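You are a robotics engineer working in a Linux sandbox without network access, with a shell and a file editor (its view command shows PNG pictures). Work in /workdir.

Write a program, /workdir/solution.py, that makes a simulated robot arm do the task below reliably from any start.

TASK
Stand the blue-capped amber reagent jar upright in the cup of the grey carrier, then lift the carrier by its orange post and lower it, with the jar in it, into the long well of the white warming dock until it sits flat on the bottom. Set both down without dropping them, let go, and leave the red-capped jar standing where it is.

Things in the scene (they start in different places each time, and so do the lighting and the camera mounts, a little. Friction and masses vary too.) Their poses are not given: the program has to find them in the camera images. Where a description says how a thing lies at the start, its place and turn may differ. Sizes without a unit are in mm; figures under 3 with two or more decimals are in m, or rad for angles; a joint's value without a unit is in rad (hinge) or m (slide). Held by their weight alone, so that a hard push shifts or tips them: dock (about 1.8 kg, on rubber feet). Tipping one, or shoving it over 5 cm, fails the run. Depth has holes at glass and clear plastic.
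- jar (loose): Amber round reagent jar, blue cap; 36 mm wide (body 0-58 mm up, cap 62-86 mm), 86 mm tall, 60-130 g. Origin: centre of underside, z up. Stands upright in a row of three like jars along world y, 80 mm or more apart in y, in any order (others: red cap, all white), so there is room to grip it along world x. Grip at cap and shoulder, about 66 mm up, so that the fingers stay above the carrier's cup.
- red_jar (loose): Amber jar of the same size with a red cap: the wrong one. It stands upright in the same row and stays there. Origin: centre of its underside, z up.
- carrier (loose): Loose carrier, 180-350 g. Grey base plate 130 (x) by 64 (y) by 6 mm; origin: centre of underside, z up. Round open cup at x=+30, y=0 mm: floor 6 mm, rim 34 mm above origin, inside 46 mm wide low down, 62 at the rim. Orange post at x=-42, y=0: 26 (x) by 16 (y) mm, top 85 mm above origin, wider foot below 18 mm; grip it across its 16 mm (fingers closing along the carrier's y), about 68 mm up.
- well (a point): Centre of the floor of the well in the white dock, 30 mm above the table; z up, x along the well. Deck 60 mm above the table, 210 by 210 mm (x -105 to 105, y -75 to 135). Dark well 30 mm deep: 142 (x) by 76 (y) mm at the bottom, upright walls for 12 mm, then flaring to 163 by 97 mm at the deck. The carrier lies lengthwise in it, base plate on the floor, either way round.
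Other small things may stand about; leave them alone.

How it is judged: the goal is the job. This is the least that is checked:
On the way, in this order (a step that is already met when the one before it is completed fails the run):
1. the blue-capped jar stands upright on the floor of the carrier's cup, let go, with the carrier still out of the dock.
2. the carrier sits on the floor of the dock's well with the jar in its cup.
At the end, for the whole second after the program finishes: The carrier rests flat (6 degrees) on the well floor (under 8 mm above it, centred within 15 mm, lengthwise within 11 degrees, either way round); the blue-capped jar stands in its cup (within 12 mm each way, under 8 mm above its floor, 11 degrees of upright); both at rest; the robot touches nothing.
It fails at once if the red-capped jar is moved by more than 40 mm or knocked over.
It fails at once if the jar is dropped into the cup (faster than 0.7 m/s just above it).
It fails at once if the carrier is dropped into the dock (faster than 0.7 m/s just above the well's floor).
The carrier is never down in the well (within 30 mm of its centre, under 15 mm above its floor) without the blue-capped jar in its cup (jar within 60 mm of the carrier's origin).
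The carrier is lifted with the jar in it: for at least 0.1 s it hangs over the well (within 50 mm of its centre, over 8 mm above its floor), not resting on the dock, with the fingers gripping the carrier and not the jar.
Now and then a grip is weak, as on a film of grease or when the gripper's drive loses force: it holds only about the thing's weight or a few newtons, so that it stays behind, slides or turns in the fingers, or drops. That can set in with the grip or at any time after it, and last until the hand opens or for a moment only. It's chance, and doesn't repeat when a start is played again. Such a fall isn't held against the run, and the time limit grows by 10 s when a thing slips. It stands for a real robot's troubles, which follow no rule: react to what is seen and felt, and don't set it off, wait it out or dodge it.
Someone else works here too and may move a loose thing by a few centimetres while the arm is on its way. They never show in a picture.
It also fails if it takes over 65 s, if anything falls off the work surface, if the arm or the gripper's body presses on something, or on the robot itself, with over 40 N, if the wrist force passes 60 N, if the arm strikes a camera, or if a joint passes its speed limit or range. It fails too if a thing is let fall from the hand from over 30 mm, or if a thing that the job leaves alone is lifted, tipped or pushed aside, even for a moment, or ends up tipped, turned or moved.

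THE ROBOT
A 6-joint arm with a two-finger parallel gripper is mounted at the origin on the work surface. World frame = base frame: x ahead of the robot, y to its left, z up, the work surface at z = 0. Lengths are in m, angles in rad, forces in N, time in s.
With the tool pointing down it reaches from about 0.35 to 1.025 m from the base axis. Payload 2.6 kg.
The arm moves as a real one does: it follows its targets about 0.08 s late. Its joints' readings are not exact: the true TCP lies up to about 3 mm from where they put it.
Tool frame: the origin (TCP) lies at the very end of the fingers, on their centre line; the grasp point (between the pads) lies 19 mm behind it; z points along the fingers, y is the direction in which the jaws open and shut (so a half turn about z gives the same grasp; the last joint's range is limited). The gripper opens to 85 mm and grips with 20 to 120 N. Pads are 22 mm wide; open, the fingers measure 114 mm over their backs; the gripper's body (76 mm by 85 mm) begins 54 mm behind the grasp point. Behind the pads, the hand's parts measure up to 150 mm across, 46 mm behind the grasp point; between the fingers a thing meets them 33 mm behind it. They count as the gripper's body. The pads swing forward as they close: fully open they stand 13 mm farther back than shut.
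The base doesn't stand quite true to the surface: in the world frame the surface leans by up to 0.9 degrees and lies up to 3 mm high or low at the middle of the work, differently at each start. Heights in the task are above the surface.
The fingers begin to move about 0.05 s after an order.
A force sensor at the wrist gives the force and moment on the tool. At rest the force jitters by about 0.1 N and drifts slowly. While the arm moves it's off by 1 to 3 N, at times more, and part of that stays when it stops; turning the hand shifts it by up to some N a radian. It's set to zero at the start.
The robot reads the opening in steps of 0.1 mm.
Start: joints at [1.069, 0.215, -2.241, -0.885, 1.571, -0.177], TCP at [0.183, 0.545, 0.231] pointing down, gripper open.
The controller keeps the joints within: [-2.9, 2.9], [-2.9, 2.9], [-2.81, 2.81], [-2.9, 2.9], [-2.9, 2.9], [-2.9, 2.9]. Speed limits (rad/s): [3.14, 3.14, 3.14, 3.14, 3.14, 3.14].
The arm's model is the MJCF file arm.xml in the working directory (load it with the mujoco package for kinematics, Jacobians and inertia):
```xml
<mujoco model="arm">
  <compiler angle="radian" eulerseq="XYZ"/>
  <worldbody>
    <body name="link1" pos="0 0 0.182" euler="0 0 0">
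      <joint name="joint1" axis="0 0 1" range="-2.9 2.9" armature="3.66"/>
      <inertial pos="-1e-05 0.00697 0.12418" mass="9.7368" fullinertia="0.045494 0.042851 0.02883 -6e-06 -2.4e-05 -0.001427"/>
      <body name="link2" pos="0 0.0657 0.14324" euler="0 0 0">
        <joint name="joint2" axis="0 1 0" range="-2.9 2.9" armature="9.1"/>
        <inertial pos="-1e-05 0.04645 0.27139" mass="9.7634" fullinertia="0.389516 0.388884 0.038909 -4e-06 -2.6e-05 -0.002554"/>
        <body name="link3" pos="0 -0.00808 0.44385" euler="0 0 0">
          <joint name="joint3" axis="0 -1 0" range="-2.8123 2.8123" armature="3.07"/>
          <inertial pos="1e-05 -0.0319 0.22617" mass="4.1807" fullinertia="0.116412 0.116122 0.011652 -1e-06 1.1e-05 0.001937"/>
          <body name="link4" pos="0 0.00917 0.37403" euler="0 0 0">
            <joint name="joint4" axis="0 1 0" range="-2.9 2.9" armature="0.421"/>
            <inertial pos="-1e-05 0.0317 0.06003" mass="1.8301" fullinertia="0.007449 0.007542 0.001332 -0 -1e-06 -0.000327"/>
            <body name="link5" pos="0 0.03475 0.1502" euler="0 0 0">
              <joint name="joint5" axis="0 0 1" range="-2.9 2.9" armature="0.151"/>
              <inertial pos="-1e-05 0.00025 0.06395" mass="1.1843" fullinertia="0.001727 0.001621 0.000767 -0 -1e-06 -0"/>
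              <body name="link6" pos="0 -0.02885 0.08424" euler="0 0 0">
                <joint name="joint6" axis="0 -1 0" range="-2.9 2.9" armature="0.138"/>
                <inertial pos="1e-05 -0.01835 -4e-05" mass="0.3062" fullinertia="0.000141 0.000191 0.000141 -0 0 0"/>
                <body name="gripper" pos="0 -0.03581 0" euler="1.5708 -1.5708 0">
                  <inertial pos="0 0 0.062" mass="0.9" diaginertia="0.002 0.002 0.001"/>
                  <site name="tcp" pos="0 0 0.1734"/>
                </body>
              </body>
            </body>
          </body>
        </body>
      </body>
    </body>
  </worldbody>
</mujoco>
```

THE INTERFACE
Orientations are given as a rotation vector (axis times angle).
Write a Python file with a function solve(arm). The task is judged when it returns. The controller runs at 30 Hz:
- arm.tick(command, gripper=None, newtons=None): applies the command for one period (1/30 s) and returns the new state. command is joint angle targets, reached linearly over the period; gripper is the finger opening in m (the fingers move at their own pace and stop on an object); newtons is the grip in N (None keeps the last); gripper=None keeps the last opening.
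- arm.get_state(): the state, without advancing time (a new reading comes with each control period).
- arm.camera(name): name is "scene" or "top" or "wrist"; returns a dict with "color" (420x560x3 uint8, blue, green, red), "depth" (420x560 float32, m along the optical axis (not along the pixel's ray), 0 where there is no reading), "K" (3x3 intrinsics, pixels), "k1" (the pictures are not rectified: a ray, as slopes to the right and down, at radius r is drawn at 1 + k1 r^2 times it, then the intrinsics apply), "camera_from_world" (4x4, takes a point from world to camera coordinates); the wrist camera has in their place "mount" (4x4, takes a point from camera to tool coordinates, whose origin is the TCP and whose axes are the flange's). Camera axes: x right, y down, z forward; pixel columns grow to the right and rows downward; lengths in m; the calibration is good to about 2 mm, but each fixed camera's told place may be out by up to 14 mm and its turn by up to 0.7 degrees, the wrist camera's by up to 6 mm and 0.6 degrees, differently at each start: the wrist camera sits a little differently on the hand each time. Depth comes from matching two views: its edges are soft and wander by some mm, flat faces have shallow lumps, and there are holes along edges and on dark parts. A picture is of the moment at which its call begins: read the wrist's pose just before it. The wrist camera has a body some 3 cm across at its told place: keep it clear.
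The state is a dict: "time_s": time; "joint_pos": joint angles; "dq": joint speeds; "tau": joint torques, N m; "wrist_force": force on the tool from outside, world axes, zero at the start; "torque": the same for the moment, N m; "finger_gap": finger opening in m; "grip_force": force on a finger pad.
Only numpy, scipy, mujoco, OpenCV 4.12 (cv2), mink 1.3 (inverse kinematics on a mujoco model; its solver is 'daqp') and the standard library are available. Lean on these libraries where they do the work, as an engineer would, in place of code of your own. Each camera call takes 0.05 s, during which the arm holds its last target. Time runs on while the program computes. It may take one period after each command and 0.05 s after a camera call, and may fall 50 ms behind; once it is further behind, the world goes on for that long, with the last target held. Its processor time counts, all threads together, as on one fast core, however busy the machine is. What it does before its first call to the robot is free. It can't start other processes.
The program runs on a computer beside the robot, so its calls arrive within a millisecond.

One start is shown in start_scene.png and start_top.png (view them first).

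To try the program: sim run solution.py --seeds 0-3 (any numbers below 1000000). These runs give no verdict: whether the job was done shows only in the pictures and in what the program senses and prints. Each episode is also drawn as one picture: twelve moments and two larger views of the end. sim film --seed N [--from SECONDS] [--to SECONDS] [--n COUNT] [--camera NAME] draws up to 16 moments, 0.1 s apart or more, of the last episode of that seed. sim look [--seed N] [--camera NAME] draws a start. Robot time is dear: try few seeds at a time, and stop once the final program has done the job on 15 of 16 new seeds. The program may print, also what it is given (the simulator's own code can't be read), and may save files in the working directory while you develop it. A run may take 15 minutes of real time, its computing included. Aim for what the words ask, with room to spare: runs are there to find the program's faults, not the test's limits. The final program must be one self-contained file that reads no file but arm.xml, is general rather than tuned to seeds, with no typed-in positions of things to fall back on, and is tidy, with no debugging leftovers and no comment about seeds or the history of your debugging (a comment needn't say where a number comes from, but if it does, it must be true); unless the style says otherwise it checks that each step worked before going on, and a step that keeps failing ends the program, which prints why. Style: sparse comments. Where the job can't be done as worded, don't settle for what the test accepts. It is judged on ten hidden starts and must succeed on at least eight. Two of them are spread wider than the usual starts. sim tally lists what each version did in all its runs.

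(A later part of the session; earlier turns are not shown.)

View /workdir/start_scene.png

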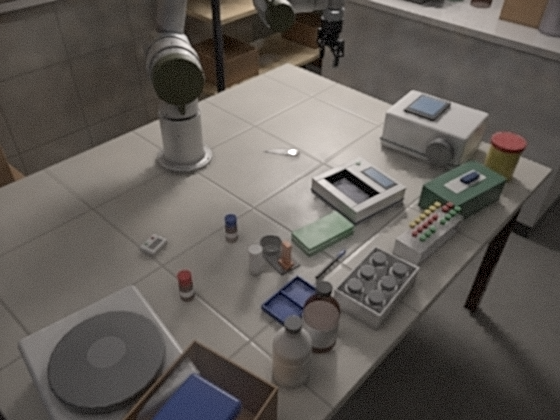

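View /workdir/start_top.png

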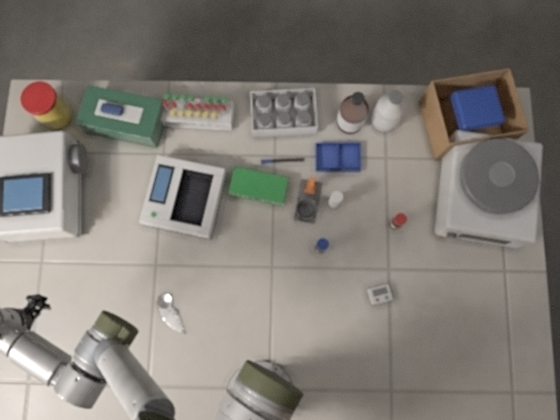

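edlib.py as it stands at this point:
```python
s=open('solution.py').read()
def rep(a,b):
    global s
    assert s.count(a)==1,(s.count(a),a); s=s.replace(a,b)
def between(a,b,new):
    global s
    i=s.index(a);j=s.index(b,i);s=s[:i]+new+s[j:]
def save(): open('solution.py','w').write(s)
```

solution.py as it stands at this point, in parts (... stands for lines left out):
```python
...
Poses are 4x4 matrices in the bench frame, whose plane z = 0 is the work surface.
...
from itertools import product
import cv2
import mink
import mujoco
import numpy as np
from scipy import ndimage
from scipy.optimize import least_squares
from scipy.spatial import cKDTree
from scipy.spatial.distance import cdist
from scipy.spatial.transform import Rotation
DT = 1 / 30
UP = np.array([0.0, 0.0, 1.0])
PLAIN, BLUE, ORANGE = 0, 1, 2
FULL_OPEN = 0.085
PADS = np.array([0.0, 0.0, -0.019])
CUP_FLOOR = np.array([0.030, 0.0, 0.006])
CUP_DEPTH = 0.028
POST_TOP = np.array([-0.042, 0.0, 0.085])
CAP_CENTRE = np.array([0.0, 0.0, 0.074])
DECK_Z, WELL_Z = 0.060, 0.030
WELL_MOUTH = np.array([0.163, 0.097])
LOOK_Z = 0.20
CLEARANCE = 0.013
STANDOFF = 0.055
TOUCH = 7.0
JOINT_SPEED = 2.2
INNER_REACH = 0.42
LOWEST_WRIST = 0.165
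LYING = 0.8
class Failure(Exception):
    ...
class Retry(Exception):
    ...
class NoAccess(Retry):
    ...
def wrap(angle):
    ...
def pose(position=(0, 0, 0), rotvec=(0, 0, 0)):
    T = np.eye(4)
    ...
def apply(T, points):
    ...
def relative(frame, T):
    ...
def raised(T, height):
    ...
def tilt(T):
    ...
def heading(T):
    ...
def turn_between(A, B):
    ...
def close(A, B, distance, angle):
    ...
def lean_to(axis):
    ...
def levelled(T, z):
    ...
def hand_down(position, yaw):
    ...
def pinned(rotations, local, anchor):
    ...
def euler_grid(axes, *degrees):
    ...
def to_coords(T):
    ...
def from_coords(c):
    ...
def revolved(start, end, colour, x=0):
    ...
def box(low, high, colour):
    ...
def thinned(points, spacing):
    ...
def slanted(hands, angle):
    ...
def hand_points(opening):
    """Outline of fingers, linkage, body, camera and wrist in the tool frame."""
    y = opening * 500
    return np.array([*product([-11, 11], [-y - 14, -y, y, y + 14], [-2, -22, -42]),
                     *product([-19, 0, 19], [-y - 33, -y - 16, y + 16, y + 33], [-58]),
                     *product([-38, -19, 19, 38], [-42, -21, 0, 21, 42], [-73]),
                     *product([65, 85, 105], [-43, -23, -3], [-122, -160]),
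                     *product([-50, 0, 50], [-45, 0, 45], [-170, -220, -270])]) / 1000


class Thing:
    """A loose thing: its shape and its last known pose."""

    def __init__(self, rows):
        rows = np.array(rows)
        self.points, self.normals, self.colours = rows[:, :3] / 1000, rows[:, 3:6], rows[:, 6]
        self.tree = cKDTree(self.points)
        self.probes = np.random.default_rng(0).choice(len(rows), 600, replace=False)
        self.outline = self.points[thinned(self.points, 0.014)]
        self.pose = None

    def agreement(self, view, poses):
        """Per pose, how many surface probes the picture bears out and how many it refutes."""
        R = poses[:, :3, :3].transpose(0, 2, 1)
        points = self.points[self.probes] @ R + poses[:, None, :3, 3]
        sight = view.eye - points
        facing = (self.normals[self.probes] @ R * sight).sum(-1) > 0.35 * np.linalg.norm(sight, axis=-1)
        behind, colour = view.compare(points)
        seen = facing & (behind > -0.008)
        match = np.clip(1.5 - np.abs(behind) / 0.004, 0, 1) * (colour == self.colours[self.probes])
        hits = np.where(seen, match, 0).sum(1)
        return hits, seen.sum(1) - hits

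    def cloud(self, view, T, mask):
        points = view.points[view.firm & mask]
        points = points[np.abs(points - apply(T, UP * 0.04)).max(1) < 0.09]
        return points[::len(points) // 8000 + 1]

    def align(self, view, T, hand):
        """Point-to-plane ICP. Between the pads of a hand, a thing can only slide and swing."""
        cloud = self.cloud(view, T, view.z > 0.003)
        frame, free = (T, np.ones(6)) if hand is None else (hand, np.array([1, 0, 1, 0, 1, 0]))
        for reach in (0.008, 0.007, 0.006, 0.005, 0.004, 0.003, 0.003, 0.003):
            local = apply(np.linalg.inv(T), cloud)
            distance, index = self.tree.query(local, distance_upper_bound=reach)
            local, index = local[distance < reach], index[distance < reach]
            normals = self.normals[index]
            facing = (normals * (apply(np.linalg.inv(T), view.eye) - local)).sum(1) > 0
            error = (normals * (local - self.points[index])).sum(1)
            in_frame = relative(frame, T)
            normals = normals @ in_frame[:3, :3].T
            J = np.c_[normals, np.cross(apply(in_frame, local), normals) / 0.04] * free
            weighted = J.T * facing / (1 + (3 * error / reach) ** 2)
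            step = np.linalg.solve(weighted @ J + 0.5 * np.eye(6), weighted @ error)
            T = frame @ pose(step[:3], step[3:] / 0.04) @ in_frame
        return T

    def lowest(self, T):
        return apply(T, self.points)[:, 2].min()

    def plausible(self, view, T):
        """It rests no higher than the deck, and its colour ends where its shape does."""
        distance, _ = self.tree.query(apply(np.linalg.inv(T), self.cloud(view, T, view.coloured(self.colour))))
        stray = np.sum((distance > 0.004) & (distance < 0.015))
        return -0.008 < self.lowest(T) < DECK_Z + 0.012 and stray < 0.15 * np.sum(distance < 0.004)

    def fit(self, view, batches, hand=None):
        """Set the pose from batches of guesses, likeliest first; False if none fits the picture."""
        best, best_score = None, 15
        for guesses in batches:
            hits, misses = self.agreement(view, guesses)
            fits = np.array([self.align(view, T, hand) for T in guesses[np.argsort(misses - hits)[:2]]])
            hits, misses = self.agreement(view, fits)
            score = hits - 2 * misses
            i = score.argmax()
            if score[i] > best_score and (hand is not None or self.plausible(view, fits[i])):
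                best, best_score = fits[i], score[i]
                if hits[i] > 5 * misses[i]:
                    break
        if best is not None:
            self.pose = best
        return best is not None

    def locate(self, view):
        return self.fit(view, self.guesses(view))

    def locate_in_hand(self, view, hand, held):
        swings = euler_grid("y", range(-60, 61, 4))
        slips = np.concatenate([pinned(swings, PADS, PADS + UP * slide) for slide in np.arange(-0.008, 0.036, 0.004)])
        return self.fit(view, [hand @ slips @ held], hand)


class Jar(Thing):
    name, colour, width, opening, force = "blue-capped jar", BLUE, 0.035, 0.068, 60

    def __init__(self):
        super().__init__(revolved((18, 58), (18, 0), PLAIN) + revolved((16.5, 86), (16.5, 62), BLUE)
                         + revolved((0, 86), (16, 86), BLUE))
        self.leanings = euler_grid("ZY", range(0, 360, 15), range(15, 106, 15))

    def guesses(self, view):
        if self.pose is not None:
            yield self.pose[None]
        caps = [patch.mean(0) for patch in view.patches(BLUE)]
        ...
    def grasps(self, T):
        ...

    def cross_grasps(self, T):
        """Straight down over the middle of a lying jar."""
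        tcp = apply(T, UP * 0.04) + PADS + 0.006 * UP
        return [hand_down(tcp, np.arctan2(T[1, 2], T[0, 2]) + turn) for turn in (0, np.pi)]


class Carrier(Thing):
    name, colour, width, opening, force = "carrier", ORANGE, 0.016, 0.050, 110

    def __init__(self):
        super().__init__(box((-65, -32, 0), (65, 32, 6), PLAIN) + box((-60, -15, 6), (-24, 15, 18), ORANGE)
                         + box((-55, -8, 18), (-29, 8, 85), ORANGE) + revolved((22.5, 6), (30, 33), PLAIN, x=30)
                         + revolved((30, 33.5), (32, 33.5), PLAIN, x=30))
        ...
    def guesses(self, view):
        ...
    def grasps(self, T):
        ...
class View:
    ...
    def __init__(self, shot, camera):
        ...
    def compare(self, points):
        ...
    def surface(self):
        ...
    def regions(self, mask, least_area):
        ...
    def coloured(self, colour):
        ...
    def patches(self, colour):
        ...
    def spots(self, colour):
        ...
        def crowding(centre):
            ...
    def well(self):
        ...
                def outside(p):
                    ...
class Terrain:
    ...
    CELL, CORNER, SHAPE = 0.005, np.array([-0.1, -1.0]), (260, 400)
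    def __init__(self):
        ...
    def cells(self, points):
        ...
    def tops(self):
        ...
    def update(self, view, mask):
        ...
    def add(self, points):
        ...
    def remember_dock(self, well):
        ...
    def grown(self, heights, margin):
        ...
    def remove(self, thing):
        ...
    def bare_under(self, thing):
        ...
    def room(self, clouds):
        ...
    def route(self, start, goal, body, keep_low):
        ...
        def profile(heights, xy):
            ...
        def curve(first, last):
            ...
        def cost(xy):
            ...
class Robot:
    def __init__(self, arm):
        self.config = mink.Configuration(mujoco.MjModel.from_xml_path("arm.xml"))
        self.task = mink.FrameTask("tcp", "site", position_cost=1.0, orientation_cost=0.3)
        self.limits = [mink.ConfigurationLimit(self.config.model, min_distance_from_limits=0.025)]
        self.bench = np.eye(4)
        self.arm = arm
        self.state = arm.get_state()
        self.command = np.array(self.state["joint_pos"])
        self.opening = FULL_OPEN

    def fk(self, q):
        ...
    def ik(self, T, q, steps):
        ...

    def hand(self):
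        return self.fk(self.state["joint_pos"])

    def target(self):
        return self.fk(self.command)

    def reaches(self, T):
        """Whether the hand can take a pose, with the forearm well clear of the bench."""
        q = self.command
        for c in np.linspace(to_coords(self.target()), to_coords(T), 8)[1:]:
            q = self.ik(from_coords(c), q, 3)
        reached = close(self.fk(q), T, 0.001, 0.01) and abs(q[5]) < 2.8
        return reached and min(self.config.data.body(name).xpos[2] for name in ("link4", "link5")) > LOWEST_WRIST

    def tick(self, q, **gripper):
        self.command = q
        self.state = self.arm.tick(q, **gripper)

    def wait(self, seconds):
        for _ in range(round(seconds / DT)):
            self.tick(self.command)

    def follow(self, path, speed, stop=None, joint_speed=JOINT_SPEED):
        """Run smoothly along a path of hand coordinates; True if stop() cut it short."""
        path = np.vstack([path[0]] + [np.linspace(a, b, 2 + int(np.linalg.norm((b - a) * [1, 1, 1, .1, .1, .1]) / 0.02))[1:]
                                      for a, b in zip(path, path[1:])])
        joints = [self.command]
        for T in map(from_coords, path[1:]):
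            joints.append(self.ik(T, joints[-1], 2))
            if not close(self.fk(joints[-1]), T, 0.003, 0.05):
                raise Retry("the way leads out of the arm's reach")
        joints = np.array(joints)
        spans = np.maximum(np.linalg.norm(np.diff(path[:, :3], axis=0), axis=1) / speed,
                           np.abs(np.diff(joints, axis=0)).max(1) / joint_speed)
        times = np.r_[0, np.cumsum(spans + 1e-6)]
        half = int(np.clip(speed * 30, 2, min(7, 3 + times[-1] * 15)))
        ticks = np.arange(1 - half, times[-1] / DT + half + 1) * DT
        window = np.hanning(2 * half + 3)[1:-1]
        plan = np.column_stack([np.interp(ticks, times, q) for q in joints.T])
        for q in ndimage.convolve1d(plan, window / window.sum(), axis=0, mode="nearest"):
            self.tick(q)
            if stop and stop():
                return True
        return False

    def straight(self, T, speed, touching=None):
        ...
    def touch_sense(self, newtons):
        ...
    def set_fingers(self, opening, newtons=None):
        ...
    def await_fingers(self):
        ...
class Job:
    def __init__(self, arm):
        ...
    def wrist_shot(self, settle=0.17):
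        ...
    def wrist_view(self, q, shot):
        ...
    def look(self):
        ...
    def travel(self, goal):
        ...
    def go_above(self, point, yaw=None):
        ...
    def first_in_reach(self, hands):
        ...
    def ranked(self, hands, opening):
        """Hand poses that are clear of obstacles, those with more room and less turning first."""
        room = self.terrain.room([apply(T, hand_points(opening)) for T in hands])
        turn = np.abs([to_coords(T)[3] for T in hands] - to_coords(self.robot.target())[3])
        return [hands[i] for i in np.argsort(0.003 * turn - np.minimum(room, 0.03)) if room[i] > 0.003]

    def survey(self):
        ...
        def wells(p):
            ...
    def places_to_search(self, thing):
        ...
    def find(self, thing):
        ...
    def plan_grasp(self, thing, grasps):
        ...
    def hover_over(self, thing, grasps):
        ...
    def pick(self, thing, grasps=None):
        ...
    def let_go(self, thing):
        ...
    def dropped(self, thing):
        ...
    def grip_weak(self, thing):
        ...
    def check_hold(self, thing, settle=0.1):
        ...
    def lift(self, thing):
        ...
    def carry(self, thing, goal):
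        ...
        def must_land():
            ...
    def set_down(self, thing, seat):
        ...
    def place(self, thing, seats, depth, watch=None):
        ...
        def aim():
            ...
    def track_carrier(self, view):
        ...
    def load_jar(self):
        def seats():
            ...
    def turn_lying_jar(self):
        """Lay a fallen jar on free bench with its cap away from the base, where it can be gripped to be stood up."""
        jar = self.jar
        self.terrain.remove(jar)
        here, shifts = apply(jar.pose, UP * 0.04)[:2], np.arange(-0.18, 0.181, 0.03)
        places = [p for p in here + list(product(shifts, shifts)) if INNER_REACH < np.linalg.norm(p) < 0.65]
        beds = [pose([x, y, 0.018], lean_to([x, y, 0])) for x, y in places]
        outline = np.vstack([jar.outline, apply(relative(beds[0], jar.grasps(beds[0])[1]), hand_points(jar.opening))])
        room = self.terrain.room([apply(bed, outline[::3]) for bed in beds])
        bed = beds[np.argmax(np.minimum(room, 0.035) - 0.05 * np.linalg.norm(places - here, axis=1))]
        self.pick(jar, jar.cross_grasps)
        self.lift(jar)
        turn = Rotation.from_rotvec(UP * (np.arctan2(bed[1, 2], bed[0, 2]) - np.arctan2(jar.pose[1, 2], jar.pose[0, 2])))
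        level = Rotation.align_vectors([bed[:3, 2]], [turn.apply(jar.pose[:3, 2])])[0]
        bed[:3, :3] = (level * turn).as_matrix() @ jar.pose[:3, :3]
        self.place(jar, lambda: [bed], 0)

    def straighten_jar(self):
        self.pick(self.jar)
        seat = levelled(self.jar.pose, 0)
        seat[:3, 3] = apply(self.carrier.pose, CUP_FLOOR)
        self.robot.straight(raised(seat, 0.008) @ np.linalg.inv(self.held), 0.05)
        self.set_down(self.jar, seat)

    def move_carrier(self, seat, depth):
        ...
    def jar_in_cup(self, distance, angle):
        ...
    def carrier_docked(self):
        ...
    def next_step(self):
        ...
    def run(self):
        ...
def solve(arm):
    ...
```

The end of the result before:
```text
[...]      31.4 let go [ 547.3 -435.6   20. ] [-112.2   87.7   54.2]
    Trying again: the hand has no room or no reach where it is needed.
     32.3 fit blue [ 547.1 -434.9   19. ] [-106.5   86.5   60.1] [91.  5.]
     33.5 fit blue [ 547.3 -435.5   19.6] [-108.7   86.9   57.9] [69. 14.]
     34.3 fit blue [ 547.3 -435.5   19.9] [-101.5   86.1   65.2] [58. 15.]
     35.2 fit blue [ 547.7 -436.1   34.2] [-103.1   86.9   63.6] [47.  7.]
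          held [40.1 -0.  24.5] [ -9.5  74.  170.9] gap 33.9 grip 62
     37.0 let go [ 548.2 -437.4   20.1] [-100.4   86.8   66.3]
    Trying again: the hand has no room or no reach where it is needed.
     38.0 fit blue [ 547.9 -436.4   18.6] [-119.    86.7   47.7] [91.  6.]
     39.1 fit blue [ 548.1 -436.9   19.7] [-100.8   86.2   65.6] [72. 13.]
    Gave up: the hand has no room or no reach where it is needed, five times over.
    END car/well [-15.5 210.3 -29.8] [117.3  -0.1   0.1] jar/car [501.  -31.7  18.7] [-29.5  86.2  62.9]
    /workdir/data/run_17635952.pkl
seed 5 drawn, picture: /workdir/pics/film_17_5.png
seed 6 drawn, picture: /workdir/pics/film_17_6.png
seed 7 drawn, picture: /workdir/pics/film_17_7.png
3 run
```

```bash
cd /workdir; cat > ed4.py <<'E'
from edlib import *
between("        turn = Rotation.from_rotvec(UP * (np.arctan2(bed","    def straighten_jar",'''        swing = np.arctan2(bed[1, 2], bed[0, 2]) - np.arctan2(jar.pose[1, 2], jar.pose[0, 2])
        seats = [pose(bed[:3, 3], UP * (swing + a)) @ pose(-jar.pose[:3, 3]) @ jar.pose for a in (0, 0.3, -0.3, 0.7, -0.7)]
        self.place(jar, lambda: seats, 0)

''')
save()
E
python ed4.py
cat > mock.py <<'E'
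import sys,pickle,glob,io,contextlib,collections
import solution as S
from solution import *
from multiprocessing import Pool
np.set_printoptions(precision=3,suppress=True,linewidth=160)
def scenes():
    try: return pickle.load(open('data/scenes.pk','rb'))
    except FileNotFoundError: pass
    out={}
    for f in glob.glob('data/run_*'):
        d=pickle.load(open(f,'rb'));w=[v for v in d['views'] if v['jar'] is not None][0]
        out[tuple(d['well'][:2,3].round(2))]=(w['terrain'].astype('f4')/(1e3 if w['terrain'].dtype=='u1' else 1),w['jar'],w['carrier'],d['well'])
    out=list(out.values());pickle.dump(out,open('data/scenes.pk','wb'));return out
SC=scenes()
class Arm:
    def __init__(s): s.q=np.array([1.069,.215,-2.241,-.885,1.571,-.177]);s.t=0;s.gap=.085;s.th=None;s.low=1;s.vmax=0;s.room=1;s.zmax=0;s.n=0
    def get_state(s): return dict(time_s=s.t,joint_pos=s.q,wrist_force=np.array([0,0,s.fz()]),finger_gap=s.gap,grip_force=110)
    def fz(s): return 0
    def tick(s,q,gripper=None,newtons=None):
        s.vmax=max(s.vmax,abs(q-s.q).max()*30);s.q=q;s.t+=DT;j=s.job;H=j.robot.fk(q);s.n+=1
        s.low=min(s.low,j.robot.config.data.body('link4').xpos[2])
        if gripper==0: s.th=min((j.jar,j.carrier),key=lambda t:abs(t.force-newtons));s.gap=s.th.width;s.h=relative(H,s.th.true)
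        elif gripper:
            if s.th:
                s.th.true=raised(s.th.true,.006)
                if s.th is j.carrier: j.jar.true=j.carrier.true@pose(CUP_FLOOR)
            s.th=None;s.gap=gripper
        if s.th: s.th.true=H@s.h;s.zmax=max(s.zmax,s.th.lowest(s.th.true)-(.034 if s.th is j.jar else .06))
        if s.n%3==0:
            P=apply(H,hand_points(s.gap))
            if s.th: P=np.vstack([P,apply(s.th.true,s.th.outline)])
            if P[:,2].min()<.15 and np.linalg.norm(H[:2,3]-j.well[:2,3])>.06: s.room=min(s.room,s.static.room([P])[0])
        return s.get_state()
def trial(a):
    mode,k=a;rng=np.random.default_rng(k);ter,jar,car,well=SC[k%len(SC)]
    arm=Arm();j=Job(arm);arm.job=j;j.well=well;T=j.terrain;T.heights=ter.copy();T.remember_dock(well)
    for th,P in((j.jar,jar),(j.carrier,car)):
        for d in product((-.008,.008),repeat=2): th.pose=pose([*d,0])@P;T.remove(th)
    arm.static=Terrain();arm.static.heights=T.heights.copy()
    def free(th,P,m): return T.room([apply(P,th.outline)])[0]>m and .41<np.hypot(*P[:2,3])
    while mode=='wide':
        car=pose([rng.uniform(.42,.62),rng.uniform(-.08,.14),0],UP*rng.uniform(-3.14,3.14))
        if free(j.carrier,car,.015): break
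    T.add(apply(car,j.carrier.points))
    while True:
        a=rng.uniform(0,6.28)
        jar=pose([rng.uniform(.38,.62),rng.uniform(-.45,-.08),0]) if mode=='wide' else pose([rng.uniform(.42,.62),rng.uniform(-.3,.2),.018],lean_to([np.cos(a),np.sin(a),0]))
        if free(j.jar,jar,.025 if mode=='wide' else .01): break
    j.jar.true=j.jar.pose=jar;j.carrier.true=j.carrier.pose=car
    for th in(j.jar,j.carrier):
        th.fit=lambda *a,th=th:(setattr(th,'pose',th.true),True)[1]
    def view(*a):
        if j.held is None:
            T.heights=arm.static.heights.copy()
            for th in(j.jar,j.carrier): P=apply(th.true,th.points);T.add(P[P[:,2]>.009])
    j.wrist_view=view;j.wrist_shot=lambda s=.17:(j.robot.wait(s+.1),None);view()
    j.survey=lambda:j.go_above(well[:3,3],-np.pi/2)
    o=io.StringIO();res='ok'
    with contextlib.redirect_stdout(o):
        try: j.run()
        except (Failure,Retry) as e: res=str(e)
    return k,res,round(arm.t),collections.Counter(l[14:40] for l in o.getvalue().splitlines()),np.array([arm.low,arm.vmax,arm.room,arm.zmax]),jar[:2,3],jar[:2,2],car[:2,3],round(heading(car),2)
if __name__=='__main__':
    R=Pool(4).map(trial,[(sys.argv[1],k) for k in range(int(sys.argv[2]))])
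    for r in R:
        if r[1]!='ok' or r[3] or r[4][0]<.16 or r[4][2]<.006 or r[4][1]>2.6: print(*r)
    print(sum(r[1]=='ok' for r in R),len(R),'time',np.percentile([r[2] for r in R],[50,90,100]),'zmax',np.percentile([r[4][3] for r in R],[50,75,90,100]))
E
export OMP_NUM_THREADS=1; time python mock.py lying 80; python mock.py wide 120
```

```text
1 ok 30 Counter() [0.19  2.2   0.001 0.028] [ 0.447 -0.098] [-0.957  0.289] [0.54  0.036] 2.69
3 the way leads out of the arm's reach, five times over 50 Counter({'the way leads out of the a': 4}) [0.237 2.2   0.006 0.013] [ 0.439 -0.083] [-0.871 -0.492] [ 0.478 -0.023] -3.11
4 ok 27 Counter({'the way leads out of the a': 2}) [0.251 2.2   0.014 0.021] [ 0.541 -0.112] [0.874 0.486] [0.44  0.053] -1.33
5 ok 21 Counter() [0.221 2.2   0.004 0.03 ] [ 0.582 -0.042] [ 0.336 -0.942] [ 0.499 -0.013] -3.13
7 ok 28 Counter() [0.237 2.2   0.001 0.018] [0.48  0.137] [0.156 0.988] [0.527 0.023] -0.23
8 ok 32 Counter() [0.237 2.2   0.002 0.064] [ 0.495 -0.247] [-0.924  0.382] [ 0.576 -0.011] 0.74
9 ok 29 Counter() [0.213 2.2   0.002 0.058] [0.477 0.002] [ 0.684 -0.73 ] [0.54  0.036] 2.69
11 ok 34 Counter({'the way leads out of the a': 2}) [0.183 2.2   0.015 0.018] [ 0.427 -0.2  ] [0.206 0.979] [ 0.478 -0.023] -3.11
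13 ok 31 Counter({'the way leads out of the a': 1}) [0.161 2.2   0.003 0.044] [0.421 0.155] [-0.756 -0.654] [ 0.499 -0.013] -3.13
17 ok 29 Counter() [0.189 2.2   0.002 0.017] [ 0.452 -0.021] [ 0.56  -0.828] [0.54  0.036] 2.69
18 ok 23 Counter() [0.175 2.2   0.004 0.018] [0.568 0.036] [0.987 0.159] [0.456 0.022] 1.45
19 the way leads out of the arm's reach, five times over 34 Counter({'the way leads out of the a': 4}) [0.305 2.2   0.006 0.   ] [0.482 0.059] [0.93  0.368] [ 0.478 -0.023] -3.11
20 the way leads out of the arm's reach, five times over 51 Counter({'the way leads out of the a': 4}) [0.237 2.2   0.021 0.   ] [ 0.435 -0.274] [-0.319  0.948] [0.44  0.053] -1.33
21 the hand has no room or no reach where it is needed, five times over 6 Counter({'the hand has no room or no': 4}) [0.438 2.2   1.    0.   ] [0.462 0.127] [ 0.999 -0.049] [ 0.499 -0.013] -3.13
23 ok 30 Counter() [0.237 2.2   0.002 0.018] [ 0.548 -0.236] [-0.347 -0.938] [0.527 0.023] -0.23
24 ok 22 Counter() [0.167 2.2   0.001 0.018] [ 0.501 -0.013] [-0.482  0.876] [ 0.576 -0.011] 0.74
25 ok 29 Counter() [0.188 2.2   0.    0.028] [ 0.42  -0.192] [0.532 0.846] [0.54  0.036] 2.69
27 the way leads out of the arm's reach, five times over 42 Counter({'the way leads out of the a': 4}) [0.22  2.2   0.002 0.016] [0.606 0.095] [-0.445  0.895] [ 0.478 -0.023] -3.11
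28 the way leads out of the arm's reach, five times over 41 Counter({'the way leads out of the a': 4}) [0.237 2.2   0.014 0.   ] [ 0.43  -0.135] [0.98  0.201] [0.44  0.053] -1.33
29 the hand has no room or no reach where it is needed, five times over 6 Counter({'the hand has no room or no': 4}) [0.438 2.2   1.    0.   ] [ 0.446 -0.29 ] [-0.095  0.996] [ 0.499 -0.013] -3.13
30 ok 30 Counter() [0.163 2.2   0.003 0.017] [0.47  0.022] [-0.84  -0.543] [0.521 0.095] 1.34
33 ok 31 Counter() [0.237 2.2   0.002 0.017] [ 0.468 -0.275] [-0.995 -0.099] [0.54  0.036] 2.69
34 ok 22 Counter() [0.205 2.2   0.003 0.018] [ 0.6  -0.04] [ 0.73  -0.683] [0.456 0.022] 1.45
35 the way leads out of the arm's reach, five times over 33 Counter({'the way leads out of the a': 4}) [0.337 2.2   0.004 0.   ] [ 0.492 -0.299] [ 0.991 -0.135] [ 0.478 -0.023] -3.11
36 the way leads out of the arm's reach, five times over 31 Counter({'the way leads out of the a': 4}) [0.292 2.2   0.073 0.   ] [ 0.486 -0.096] [0.627 0.779] [0.44  0.053] -1.33
37 ok 21 Counter() [0.232 2.2   0.001 0.018] [0.446 0.054] [0.034 0.999] [ 0.499 -0.013] -3.13
39 the hand has no room or no reach where it is needed, five times over 6 Counter({'the hand has no room or no': 4}) [0.438 2.2   1.    0.   ] [ 0.528 -0.232] [-1.    -0.009] [0.527 0.023] -0.23
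41 ok 29 Counter() [0.184 2.2   0.002 0.017] [ 0.452 -0.161] [ 0.092 -0.996] [0.54  0.036] 2.69
42 the way leads out of the arm's reach, five times over 6 Counter({'the way leads out of the a': 4}) [0.438 2.2   1.    0.   ] [0.439 0.188] [-0.327 -0.945] [0.456 0.022] 1.45
43 the way leads out of the arm's reach, five times over 49 Counter({'the way leads out of the a': 4}) [0.186 2.2   0.004 0.012] [ 0.473 -0.09 ] [ 0.009 -1.   ] [ 0.478 -0.023] -3.11
44 the way leads out of the arm's reach, five times over 31 Counter({'the way leads out of the a': 4}) [0.302 2.2   0.073 0.   ] [ 0.472 -0.097] [0.718 0.696] [0.44  0.053] -1.33
46 ok 29 Counter() [0.191 2.2   0.004 0.047] [ 0.435 -0.164] [ 0.828 -0.561] [0.521 0.095] 1.34
48 ok 20 Counter() [0.182 2.2   0.003 0.021] [0.55  0.132] [-0.344 -0.939] [ 0.576 -0.011] 0.74
49 the way leads out of the arm's reach, five times over 32 Counter({'the way leads out of the a': 4}) [0.223 2.2   0.016 0.   ] [ 0.551 -0.293] [-0.714 -0.7  ] [0.54  0.036] 2.69
51 the way leads out of the arm's reach, five times over 20 Counter({'the way leads out of the a': 4}) [0.237 2.2   0.008 0.045] [0.602 0.095] [-0.999  0.053] [ 0.478 -0.023] -3.11
52 the way leads out of the arm's reach, five times over 34 Counter({'the way leads out of the a': 4}) [0.177 2.2   0.019 0.   ] [ 0.535 -0.04 ] [-0.748 -0.663] [0.44  0.053] -1.33
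53 the hand has no room or no reach where it is needed, five times over 6 Counter({'the hand has no room or no': 4}) [0.438 2.2   1.    0.   ] [0.599 0.052] [ 0.189 -0.982] [ 0.499 -0.013] -3.13
54 the hand has no room or no reach where it is needed, five times over 6 Counter({'the hand has no room or no': 4}) [0.438 2.2   1.    0.   ] [ 0.442 -0.288] [ 0.459 -0.888] [0.521 0.095] 1.34
57 the hand has no room or no reach where it is needed, five times over 6 Counter({'the hand has no room or no': 4}) [0.438 2.2   1.    0.   ] [ 0.499 -0.222] [-0.537  0.844] [0.54  0.036] 2.69
58 ok 49 Counter({'the way leads out of the a': 1}) [0.167 2.2   0.005 0.059] [ 0.596 -0.178] [-0.361  0.932] [0.456 0.022] 1.45
59 the way leads out of the arm's reach, five times over 42 Counter({'the way leads out of the a': 4}) [0.237 2.2   0.007 0.042] [ 0.457 -0.22 ] [-0.717  0.697] [ 0.478 -0.023] -3.11
60 the way leads out of the arm's reach, five times over 42 Counter({'the way leads out of the a': 4}) [0.237 2.2   0.034 0.   ] [ 0.425 -0.273] [-0.449  0.894] [0.44  0.053] -1.33
61 ok 64 Counter() [0.237 2.2   0.002 0.018] [0.574 0.036] [-0.703  0.711] [ 0.499 -0.013] -3.13
62 ok 23 Counter() [0.184 2.2   0.005 0.017] [ 0.585 -0.289] [0.09  0.996] [0.521 0.095] 1.34
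64 the way leads out of the arm's reach, five times over 6 Counter({'the way leads out of the a': 4}) [0.438 2.2   1.    0.   ] [0.429 0.18 ] [-0.348 -0.938] [ 0.576 -0.011] 0.74
65 ok 30 Counter() [0.237 2.2   0.001 0.036] [ 0.429 -0.228] [-0.179  0.984] [0.54  0.036] 2.69
66 ok 23 Counter() [0.203 2.2   0.001 0.039] [ 0.559 -0.264] [ 0.886 -0.464] [0.456 0.022] 1.45
67 the way leads out of the arm's reach, five times over 40 Counter({'the way leads out of the a': 4}) [0.237 2.2   0.004 0.004] [ 0.491 -0.256] [-0.357  0.934] [ 0.478 -0.023] -3.11
68 the way leads out of the arm's reach, five times over 41 Counter({'the way leads out of the a': 4}) [0.237 2.2   0.02  0.   ] [0.59  0.037] [-0.995  0.1  ] [0.44  0.053] -1.33
71 ok 20 Counter() [0.251 2.2   0.005 0.018] [0.526 0.08 ] [-0.021  1.   ] [0.527 0.023] -0.23
73 ok 30 Counter() [0.186 2.2   0.001 0.028] [ 0.481 -0.166] [-0.999  0.048] [0.54  0.036] 2.69
75 the way leads out of the arm's reach, five times over 42 Counter({'the way leads out of the a': 4}) [0.237 2.2   0.007 0.   ] [0.451 0.032] [0.229 0.973] [ 0.478 -0.023] -3.11
76 the hand has no room or no reach where it is needed, five times over 6 Counter({'the hand has no room or no': 4}) [0.438 2.2   1.    0.   ] [0.617 0.041] [ 0.344 -0.939] [0.44  0.053] -1.33
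77 ok 32 Counter() [0.217 2.2   0.001 0.018] [ 0.438 -0.113] [ 0.314 -0.949] [ 0.499 -0.013] -3.13
78 ok 31 Counter() [0.172 2.2   0.004 0.017] [ 0.603 -0.041] [-0.872  0.489] [0.521 0.095] 1.34
54 80 time [29. 42. 82.] zmax [0.018 0.021 0.048 0.066]
120 120 time [22. 23. 24.] zmax [0.018 0.021 0.029 0.061]

real	0m32.493s
user	1m50.661s
sys	0m0.398s
```

```bash
cd /workdir; export OMP_NUM_THREADS=1; cat > t3.py <<'E'
from mock import *
f=Robot.follow
def g(self,path,*a,**k):
    try: return f(self,path,*a,**k)
    except Retry:
        q=self.config.q;print(' q',q,'at',to_coords(self.fk(q)),'from',path[0],'to',path[-1],file=sys.stderr);raise Failure('x')
Robot.follow=g
for k in map(int,sys.argv[1:]): trial(('lying',k))
E
python t3.py 3 4 11 13 19 20 27 28 35 36 42 49 51 64
```

```text
 q [-0.772  1.39  -2.787 -2.628  2.584 -1.505] at [ 0.464 -0.028  0.093  0.745  0.717 -0.717] from [ 0.588 -0.064  0.038  0.32   0.122  0.173] to [ 0.455 -0.016  0.101  0.776  0.76  -0.775]
 q [-0.549  0.968 -2.787 -2.152  2.316  1.559] at [ 0.46   0.027  0.089 -2.121  0.649 -0.367] from [ 0.542 -0.051  0.043 -2.469 -0.048  0.342] to [ 0.451  0.03   0.096 -2.11   0.674 -0.403]
 q [-0.509  0.986 -2.787 -2.397  1.843  1.65 ] at [ 0.451 -0.062  0.089 -2.132  0.147 -0.299] from [ 0.442 -0.109  0.043 -1.947 -0.331 -0.06 ] to [ 0.453 -0.018  0.096 -2.302  0.585 -0.524]
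 q [-0.701  1.449 -2.787 -2.842  2.345 -1.336] at [ 0.455 -0.033  0.081  0.707  0.505 -0.608] from [ 0.475 -0.009  0.049  0.713  0.514 -0.594] to [ 0.446 -0.034  0.088  0.713  0.514 -0.594]
 q [-0.448  0.922 -2.787 -2.186  2.156 -1.162] at [ 0.458  0.039  0.091  0.728  0.509 -0.291] from [ 0.514  0.067  0.033  0.464 -0.007  0.264] to [ 0.454 -0.015  0.101  0.901  0.851 -0.674]
 q [-0.509  0.977 -2.787 -2.255  2.179 -1.244] at [ 0.461  0.015  0.089  0.754  0.505 -0.343] from [ 0.468 -0.067  0.033  0.196  0.008  0.614] to [ 0.452  0.03   0.096  0.849  0.589 -0.519]
 q [-0.556  1.052 -2.787 -2.198  2.447  0.723] at [ 0.463  0.047  0.09  -1.312  0.772 -0.419] from [0.581 0.197 0.03  1.413 0.337 0.152] to [ 0.454 -0.014  0.101 -2.157  0.904 -0.6  ]
 q [-0.533  0.937 -2.787 -2.141  2.266 -1.47 ] at [ 0.46   0.024  0.09   0.932  0.604 -0.344] from [ 0.504 -0.041  0.037  0.329  0.038  0.526] to [ 0.451  0.03   0.096  0.988  0.656 -0.433]
 q [-0.756  0.629 -2.787 -1.662  2.195 -1.603] at [ 0.423 -0.068  0.091  0.788  0.566 -0.315] from [ 0.531 -0.237  0.039  0.104  0.223  0.491] to [ 0.452 -0.018  0.096  0.912  0.621 -0.481]
 q [-0.492  1.101 -2.787 -2.447  2.18   1.797] at [ 0.464  0.021  0.088 -2.248  0.485 -0.388] from [ 0.516 -0.058  0.024 -2.249 -0.612  0.493] to [ 0.452  0.03   0.096 -2.249  0.612 -0.493]
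 q [-0.296  0.57  -2.787 -1.789  1.999  1.455] at [ 0.436  0.077  0.117 -1.751  0.409 -0.127] from [ 0.456  0.042  0.2   -1.571  0.    -0.   ] to [ 0.41   0.105  0.049 -1.904  0.742 -0.257]
 q [-0.613  1.29  -2.787 -2.875  1.687  1.244] at [ 0.425 -0.141  0.09  -1.835 -0.114 -0.369] from [ 0.516 -0.327  0.024 -2.366  0.55  -0.561] to [ 0.515  0.042  0.096 -1.319 -0.761 -0.196]
 q [-0.786  0.63  -2.787 -1.606  2.375 -1.889] at [ 0.439 -0.053  0.108  0.999  0.704 -0.442] from [ 0.427 -0.055  0.079  0.994  0.91  -0.592] to [ 0.467 -0.039  0.2    0.994 -0.    -0.   ]
 q [-0.383  0.891 -2.787 -2.075  2.184  1.452] at [ 0.443  0.079  0.08  -1.846  0.579 -0.203] from [ 0.576  0.009  0.2   -1.571 -0.    -0.   ] to [ 0.399  0.098  0.049 -1.926  0.736 -0.273]
```

```bash
cd /workdir; export OMP_NUM_THREADS=1; cat > ed5.py <<'E'
from edlib import *
between("    def reaches(self","    def tick(",'''    def reaches(self, T):
        """Whether the hand can come down to a pose, with the forearm well clear of the bench."""
        q = self.command
        for c in np.linspace(to_coords(self.target()), to_coords(raised(T, 0.15)), 8)[1:]:
            q = self.ik(from_coords(c), q, 2)
        for above in (raised(T, height) for height in (0.15, 0.1, 0.05, 0)):
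            q = self.ik(above, q, 3)
            if not close(self.fk(q), above, 0.001, 0.005) or abs(q[5]) > 2.8:
                return False
        return min(self.config.data.body(name).xpos[2] for name in ("link4", "link5")) > LOWEST_WRIST

''')
rep("orientation_cost=0.3","orientation_cost=0.04")
rep("T, 0.003, 0.05):","T, 0.004, 0.3):")
rep('''    name, colour, width, opening, force = "blue-capped jar", BLUE, 0.035, 0.068, 60
''','''    name, colour, width, force = "blue-capped jar", BLUE, 0.035, 60
''')
rep('''range(15, 106, 15))
''','''range(15, 106, 15))

    @property
    def opening(self):
        return 0.052 if tilt(self.pose) > LYING else 0.068
''')
between('        """Straight down over the middle','class Carrier','''        """Straight down across a lying jar."""
        return [hand_down(apply(T, UP * along) + PADS + 0.006 * UP, np.arctan2(T[1, 2], T[0, 2]) + turn)
                for along, turn in product((0.04, 0.02, 0.066), (0, np.pi))]


''')
rep("np.argsort(0.003 * turn - np.minimum(room, 0.03)) if room[i] > 0.003]","order if room[i] > 0.004]")
rep("        return [hands[i] for i in order","        order = np.argsort(0.003 * turn - np.minimum(room, 0.03), kind=\"stable\")\n        return [hands[i] for i in order")
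save()
E
python ed5.py; python mock.py lying 80 | grep -v "ok [0-9]* Counter() " ; python mock.py wide 80
```

```text
1 the hand has no room or no reach where it is needed, five times over 32 Counter({'the hand has no room or no': 4}) [0.237 2.2   0.025 0.   ] [ 0.447 -0.098] [-0.957  0.289] [0.54  0.036] 2.69
29 the hand has no room or no reach where it is needed, five times over 6 Counter({'the hand has no room or no': 4}) [0.438 2.2   1.    0.   ] [ 0.446 -0.29 ] [-0.095  0.996] [ 0.499 -0.013] -3.13
39 the hand has no room or no reach where it is needed, five times over 6 Counter({'the hand has no room or no': 4}) [0.438 2.2   1.    0.   ] [ 0.528 -0.232] [-1.    -0.009] [0.527 0.023] -0.23
54 the hand has no room or no reach where it is needed, five times over 6 Counter({'the hand has no room or no': 4}) [0.438 2.2   1.    0.   ] [ 0.442 -0.288] [ 0.459 -0.888] [0.521 0.095] 1.34
68 ok 32 Counter({'the blue-capped jar keeps ': 1}) [0.237 2.2   0.014 0.021] [0.59  0.037] [-0.995  0.1  ] [0.44  0.053] -1.33
76 80 time [25.5 32.  72. ] zmax [0.018 0.027 0.054 0.071]
80 80 time [22. 23. 24.] zmax [0.018 0.021 0.022 0.061]
```

```bash
cd /workdir; cat solution.py harness.py stage_jar.py > dev_jar.py; sim run dev_jar.py --seeds 5-7 | awk '/^seed/{p=1} /printed/{p=0} /STAGED/{p=1} p'
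```

```text
seed 5: ran (34.6 s, 0.5 s of it while the program computed)
  peaks (forces smoothed over 0.04 s; joint_speed as a share of its limit): {'wrist_N': 11.64, 'joint_speed': 0.7}
    STAGED topple [0.7 0.7 0. ]
     11.1 fix [-4.6 -3.5  0. ] [0.  0.  0.1] bench [-0.   0.1 -4.1] [0.  0.1 0.9] well [415.3 222.1  30. ] [ 1.7  0.  -0. ]
     12.6 fit carr [477.8 -23.    0.6] [-178.     0.1   -0.1] [190.  15.]
     12.6 fit blue False False
     14.2 fit blue [ 441.9 -396.5   18.9] [ 22.2  88.1 -23.8] [84. 13.]
     15.5 fit blue [ 438.3 -400.4   20. ] [66.4 88.  19.2] [91.  6.]
     15.9 fit blue [ 438.1 -400.2   19.8] [ 31.   87.9 -15.8] [92.  6.]
     16.8 fit blue [ 437.7 -401.2   20.3] [ 25.2  87.9 -22. ] [90.  7.]
     17.6 fit blue [ 438.6 -401.1   30.6] [37.3 85.3 -9.5] [82.  8.]
          held [ 36.8   0.  -32.4] [179.2  41.4  -0.5] gap 34.1 grip 64
     20.7 fit blue [448.6 -26.8  48.5] [59.9  0.3 -0.2] [72. 18.]
          held [ 37.1   0.  -32.6] [179.2  41.4  -0.5] gap 34.1 grip 64
     20.7 fit carr [478.7 -21.7   3.3] [-177.7   -0.2    0.1] [243.  39.]
     23.0 let go [450.1 -22.5   9.7] [60.  -0.3 -0.2]
     24.0 fit carr [477.7 -22.8   0.7] [-177.9   -0.    -0.3] [98. 14.]
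     24.0 fit blue [449.6 -26.    6.9] [61.1 -0.1 -0.9] [54.  0.]
     25.7 fit carr [476.9 -22.3   1.5] [-178.4    0.1   -0.2] [86. 12.]
     26.6 fit carr [477.  -22.6   1.9] [-178.7    0.1   -0.1] [79. 11.]
     27.5 fit carr [480.5 -23.2  17.2] [-178.4    0.8   -0.1] [76. 10.]
          held [-41.3   0.  -48.1] [180.    0.4  -0.2] gap 14.8 grip 107
     28.7 fit carr [452.1  80.9  25.6] [-178.3    0.4   -0.1] [75. 11.]
          held [-41.2   0.  -48.2] [180.    0.4  -0.2] gap 14.8 grip 107
     30.3 fit carr [414.  221.3  72.7] [-178.3   -0.1    0.1] [75.  9.]
          held [-41.2  -0.  -48.2] [180.    0.5  -0.2] gap 14.8 grip 107
     32.5 let go [417.7 222.6  31. ] [-178.2    0.4   -0.1]
     33.2 fit carr [418.  223.   30.2] [-179.4    0.1   -0.1] [105.  11.]
     33.2 fit blue [389.2 221.5  36.6] [ 2.5 -0.1 -0.5] [54.  0.]
    Done: the jar stands in the carrier and the carrier sits in the dock.
    END car/well [2.8 0.8 0.2] [178.8   0.1  -0.1] jar/car [28.8  1.2  6.4] [-178.1   -0.    -0.6]
    /workdir/data/run_18316219.pkl
seed 6: ran (41.62 s, 0.78 s of it while the program computed)
  peaks (forces smoothed over 0.04 s; joint_speed as a share of its limit): {'wrist_N': 10.21, 'joint_speed': 0.7}
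    STAGED topple [-0.1  1.   0. ]
     11.4 fix [-0.7 -3.7  0. ] [-0.   0.2 -0.2] bench [ 0.1 -0.1 10.7] [0.  0.7 0.3] well [448.2 244.2  30. ] [164.9   0.    0. ]
     12.9 fit carr [540.6  36.1   0.5] [154.2   0.1  -0.1] [198.  14.]
     12.9 fit blue False False
     14.6 fit blue [ 481.9 -393.3   18.7] [ 22.9  85.  -68.6] [87. 24.]
     15.8 fit blue [ 480.9 -393.4   20.5] [ 20.   86.1 -70.8] [80. 22.]
     16.6 fit blue [ 480.9 -393.4   20.9] [ 33.   87.7 -58.1] [71. 12.]
     17.4 fit blue [ 482.9 -397.1   35.2] [ 15.8  86.  -75.2] [56.  4.]
          held [42.5  0.  12.4] [108.7  86.1 -71.2] gap 33.8 grip 63
     19.1 fit blue [ 417.9 -325.1   30.9] [-73.1  86.1 -75.5] [57.  3.]
          held [43.8  0.  12.4] [109.3  86.1 -70.7] gap 33.8 grip 63
     20.7 let go [ 421.6 -324.2   20.8] [-71.   85.8 -73.5]
     21.7 fit blue [ 421.7 -325.    18.3] [-45.4  86.8 -48.7] [83. 13.]
     22.9 fit blue [ 421.1 -324.5   18.2] [-55.1  87.  -57.4] [89.  7.]
     23.8 fit blue [ 420.1 -325.1   18.4] [-64.2  85.7 -66.9] [88. 11.]
     24.5 fit blue [ 418.5 -324.7   29.8] [-60.2  87.1 -62.4] [78. 12.]
          held [ 40.5  -0.  -31.5] [176.4  44.4  -2.5] gap 33.8 grip 61
     27.8 fit blue [516.7  45.   50.3] [59.8  0.1 -0.5] [76. 14.]
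          held [ 40.4   0.  -31.4] [176.4  44.3  -2.5] gap 33.8 grip 61
     27.8 fit carr [539.5  33.7   1.8] [153.9   0.2  -0. ] [233.  20.]
     30.2 let go [513.8  47.5   7.4] [60.  -0.3 -0.2]
     31.3 fit carr [540.4  35.9   0.5] [154.1   0.2  -0. ] [111.  13.]
     31.3 fit blue [514.   47.4   6.7] [60.   0.6 -0. ] [53.  1.]
     32.8 fit carr [540.1  36.5   1.4] [153.7   0.2  -0. ] [95. 11.]
     33.7 fit carr [539.7  36.1   2. ] [153.4   0.1  -0.1] [92. 10.]
     34.6 fit carr [540.9  36.1  16.9] [153.7   0.5  -0.1] [86. 14.]
          held [-42.2  -0.  -47.9] [180.    0.3  -0. ] gap 14.6 grip 107
     35.4 fit carr [521.8  75.9  24.7] [155.9   0.2   0.1] [87. 11.]
          held [-42.1  -0.  -47.9] [180.    0.4  -0. ] gap 14.6 grip 107
     37.3 fit carr [447.9 244.3  73.9] [164.9   0.1  -0. ] [86. 13.]
          held [-42.1   0.  -47.9] [180.    0.3  -0. ] gap 14.6 grip 107
     39.4 let go [449.1 244.5  31.5] [164.9   0.1  -0.1]
     40.2 fit carr [448.9 244.9  30.2] [164.9   0.1   0. ] [107.  10.]
     40.2 fit blue [422.2 253.7  36.3] [-0.4  0.3  0.4] [54.  0.]
    Done: the jar stands in the carrier and the carrier sits in the dock.
    END car/well [-0.6 -0.9  0.2] [0.  0.1 0. ] jar/car [28.1 -1.5  6.1] [-165.3    0.4    0.5]
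    /workdir/data/run_18322738.pkl
seed 7: ran (49.5 s, 1.17 s of it while the program computed)
  peaks (forces smoothed over 0.04 s; joint_speed as a share of its limit): {'wrist_N': 14.0, 'joint_speed': 0.7}
    STAGED topple [-1.  -0.3  0. ]
     11.3 fix [-0.7 -0.   0. ] [0.  0.4 0.1] bench [ 0.   0.  -0.8] [-0.  -0.3  0.9] well [465.7 262.6  30. ] [168.8   0.    0. ]
     13.1 fit carr [439.8  53.4   0.3] [-74.4  -0.1   0.1] [191.  20.]
     13.1 fit blue False False
     15.0 fit blue [ 543.7 -430.7   19.5] [-157.6   88.8    8.4] [85. 11.]
     16.5 fit blue [ 543.7 -430.8   19.9] [155.2  87.7 -38.1] [81. 13.]
     17.4 fit blue [ 543.8 -431.2   20.1] [158.4  87.8 -34.8] [62. 11.]
     18.2 fit blue [ 544.  -432.7   36.3] [156.5  88.2 -36.8] [52.  5.]
          held [38.7 -0.  13. ] [138.8  87.9 -41.2] gap 33.9 grip 62
     20.5 fit blue [ 563.7 -319.8   32.9] [-112.7   88.1  -42.9] [54.  3.]
          held [38.7 -0.  13. ] [137.5  87.9 -42.5] gap 33.9 grip 62
     22.2 let go [ 566.1 -321.6   20. ] [-98.5  88.  -28.8]
     23.2 fit blue [ 567.  -320.9   18.5] [-67.4  87.8   3.3] [86. 23.]
     24.3 fit blue [ 566.3 -321.1   19.3] [-79.3  87.9  -9.6] [89. 10.]
     25.2 fit blue [ 566.2 -321.2   19.5] [-52.6  87.9  17.1] [83. 14.]
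     26.0 fit blue [ 566.8 -321.5   32.4] [-78.6  88.2  -8.9] [72. 18.]
          held [ 51.7   0.  -16. ] [179.3  61.5  -0.6] gap 33.9 grip 60
     27.0 fit blue [ 604.6 -256.5   44.3] [-142.4   77.3  -64.6] [81. 14.]
          held [ 50.7   0.  -15.4] [179.3  61.6  -0.6] gap 33.9 grip 60
     29.9 fit blue [448.7  24.1  47.4] [-165.1    0.1    0. ] [79.  7.]
          held [ 51.8   0.  -15.9] [179.3  61.6  -0.6] gap 33.9 grip 60
     29.9 fit carr [440.1  53.1   0.3] [-73.2   0.    0. ] [207.  22.]
     30.9 fit blue [449.4  24.7  50.4] [150.4   0.3   0. ] [82.  6.]
          held [ 50.9   0.  -15.4] [179.3  61.6  -0.6] gap 33.9 grip 60
     30.9 fit carr [440.5  52.4   0.5] [-73.    0.1   0.1] [234.  22.]
     33.0 let go [448.9  23.9  11.2] [149.9  -0.2  -0. ]
     34.3 fit carr [438.6  53.7   0.2] [-72.7  -0.    0.1] [95. 13.]
     34.3 fit blue [450.   25.2   6.4] [151.7   0.3  -0.5] [54.  0.]
     35.4 fit carr [439.2  53.1   1.2] [-74.5  -0.   -0.1] [101.  14.]
     36.3 fit carr [438.7  52.7   1.8] [-73.   -0.1   0. ] [119.  11.]
     37.1 fit carr [442.2  53.1  15.7] [-74.4  -0.    0.3] [116.  11.]
          held [ 42.2  -0.  -48.6] [ 0.   0.1 -0.1] gap 14.7 grip 107
     37.9 fit carr [441.4  94.9   7.6] [-62.9   5.3  -0.2] [107.   9.]
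          held [ 35.2  -0.  -54.9] [ 0.   5.3 -0.1] gap 14.5 grip 109
     39.8 let go [443.6  94.8   1.7] [-62.9  -0.1   0.3]
    Trying again: the carrier was slipping.
     40.7 fit carr [443.6  95.4   0.1] [-62.4  -0.1   0.2] [115.  17.]
     40.7 fit blue [463.2  68.7   6.3] [0.6 0.3 0. ] [50.  4.]
     41.6 fit carr [443.7  95.1   1. ] [-63.3   0.    0. ] [107.  13.]
     42.5 fit carr [443.5  94.8   1.6] [-62.5  -0.1   0. ] [116.  11.]
     43.4 fit carr [446.   95.6  13.8] [-63.3  -0.    0.2] [113.  10.]
          held [ 42.2  -0.  -49.5] [0.  0.1 0. ] gap 14.6 grip 107
     45.1 fit carr [463.1 261.8  72.8] [-11.4   0.3  -0. ] [111.  12.]
          held [ 42.1  -0.  -49.5] [0.  0.1 0. ] gap 14.6 grip 107
     47.4 let go [467.8 263.5  31.3] [-11.2  -0.3   0.2]
     48.1 fit carr [467.4 263.8  30.2] [-10.2   0.    0. ] [113.  21.]
     48.1 fit blue [501.  260.7  36.4] [ 0.5 -0.1 -0.5] [54.  0.]
    Done: the jar stands in the carrier and the carrier sits in the dock.
    END car/well [-1.4 -1.5  0.2] [-179.    0.    0.] jar/car [33.6  2.8  6.2] [10.7 -0.1 -0.6]
    /workdir/data/run_18332411.pkl
seed 5 drawn, picture: /workdir/pics/film_20_5.png
seed 6 drawn, picture: /workdir/pics/film_20_6.png
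seed 7 drawn, picture: /workdir/pics/film_20_7.png
3 run
```

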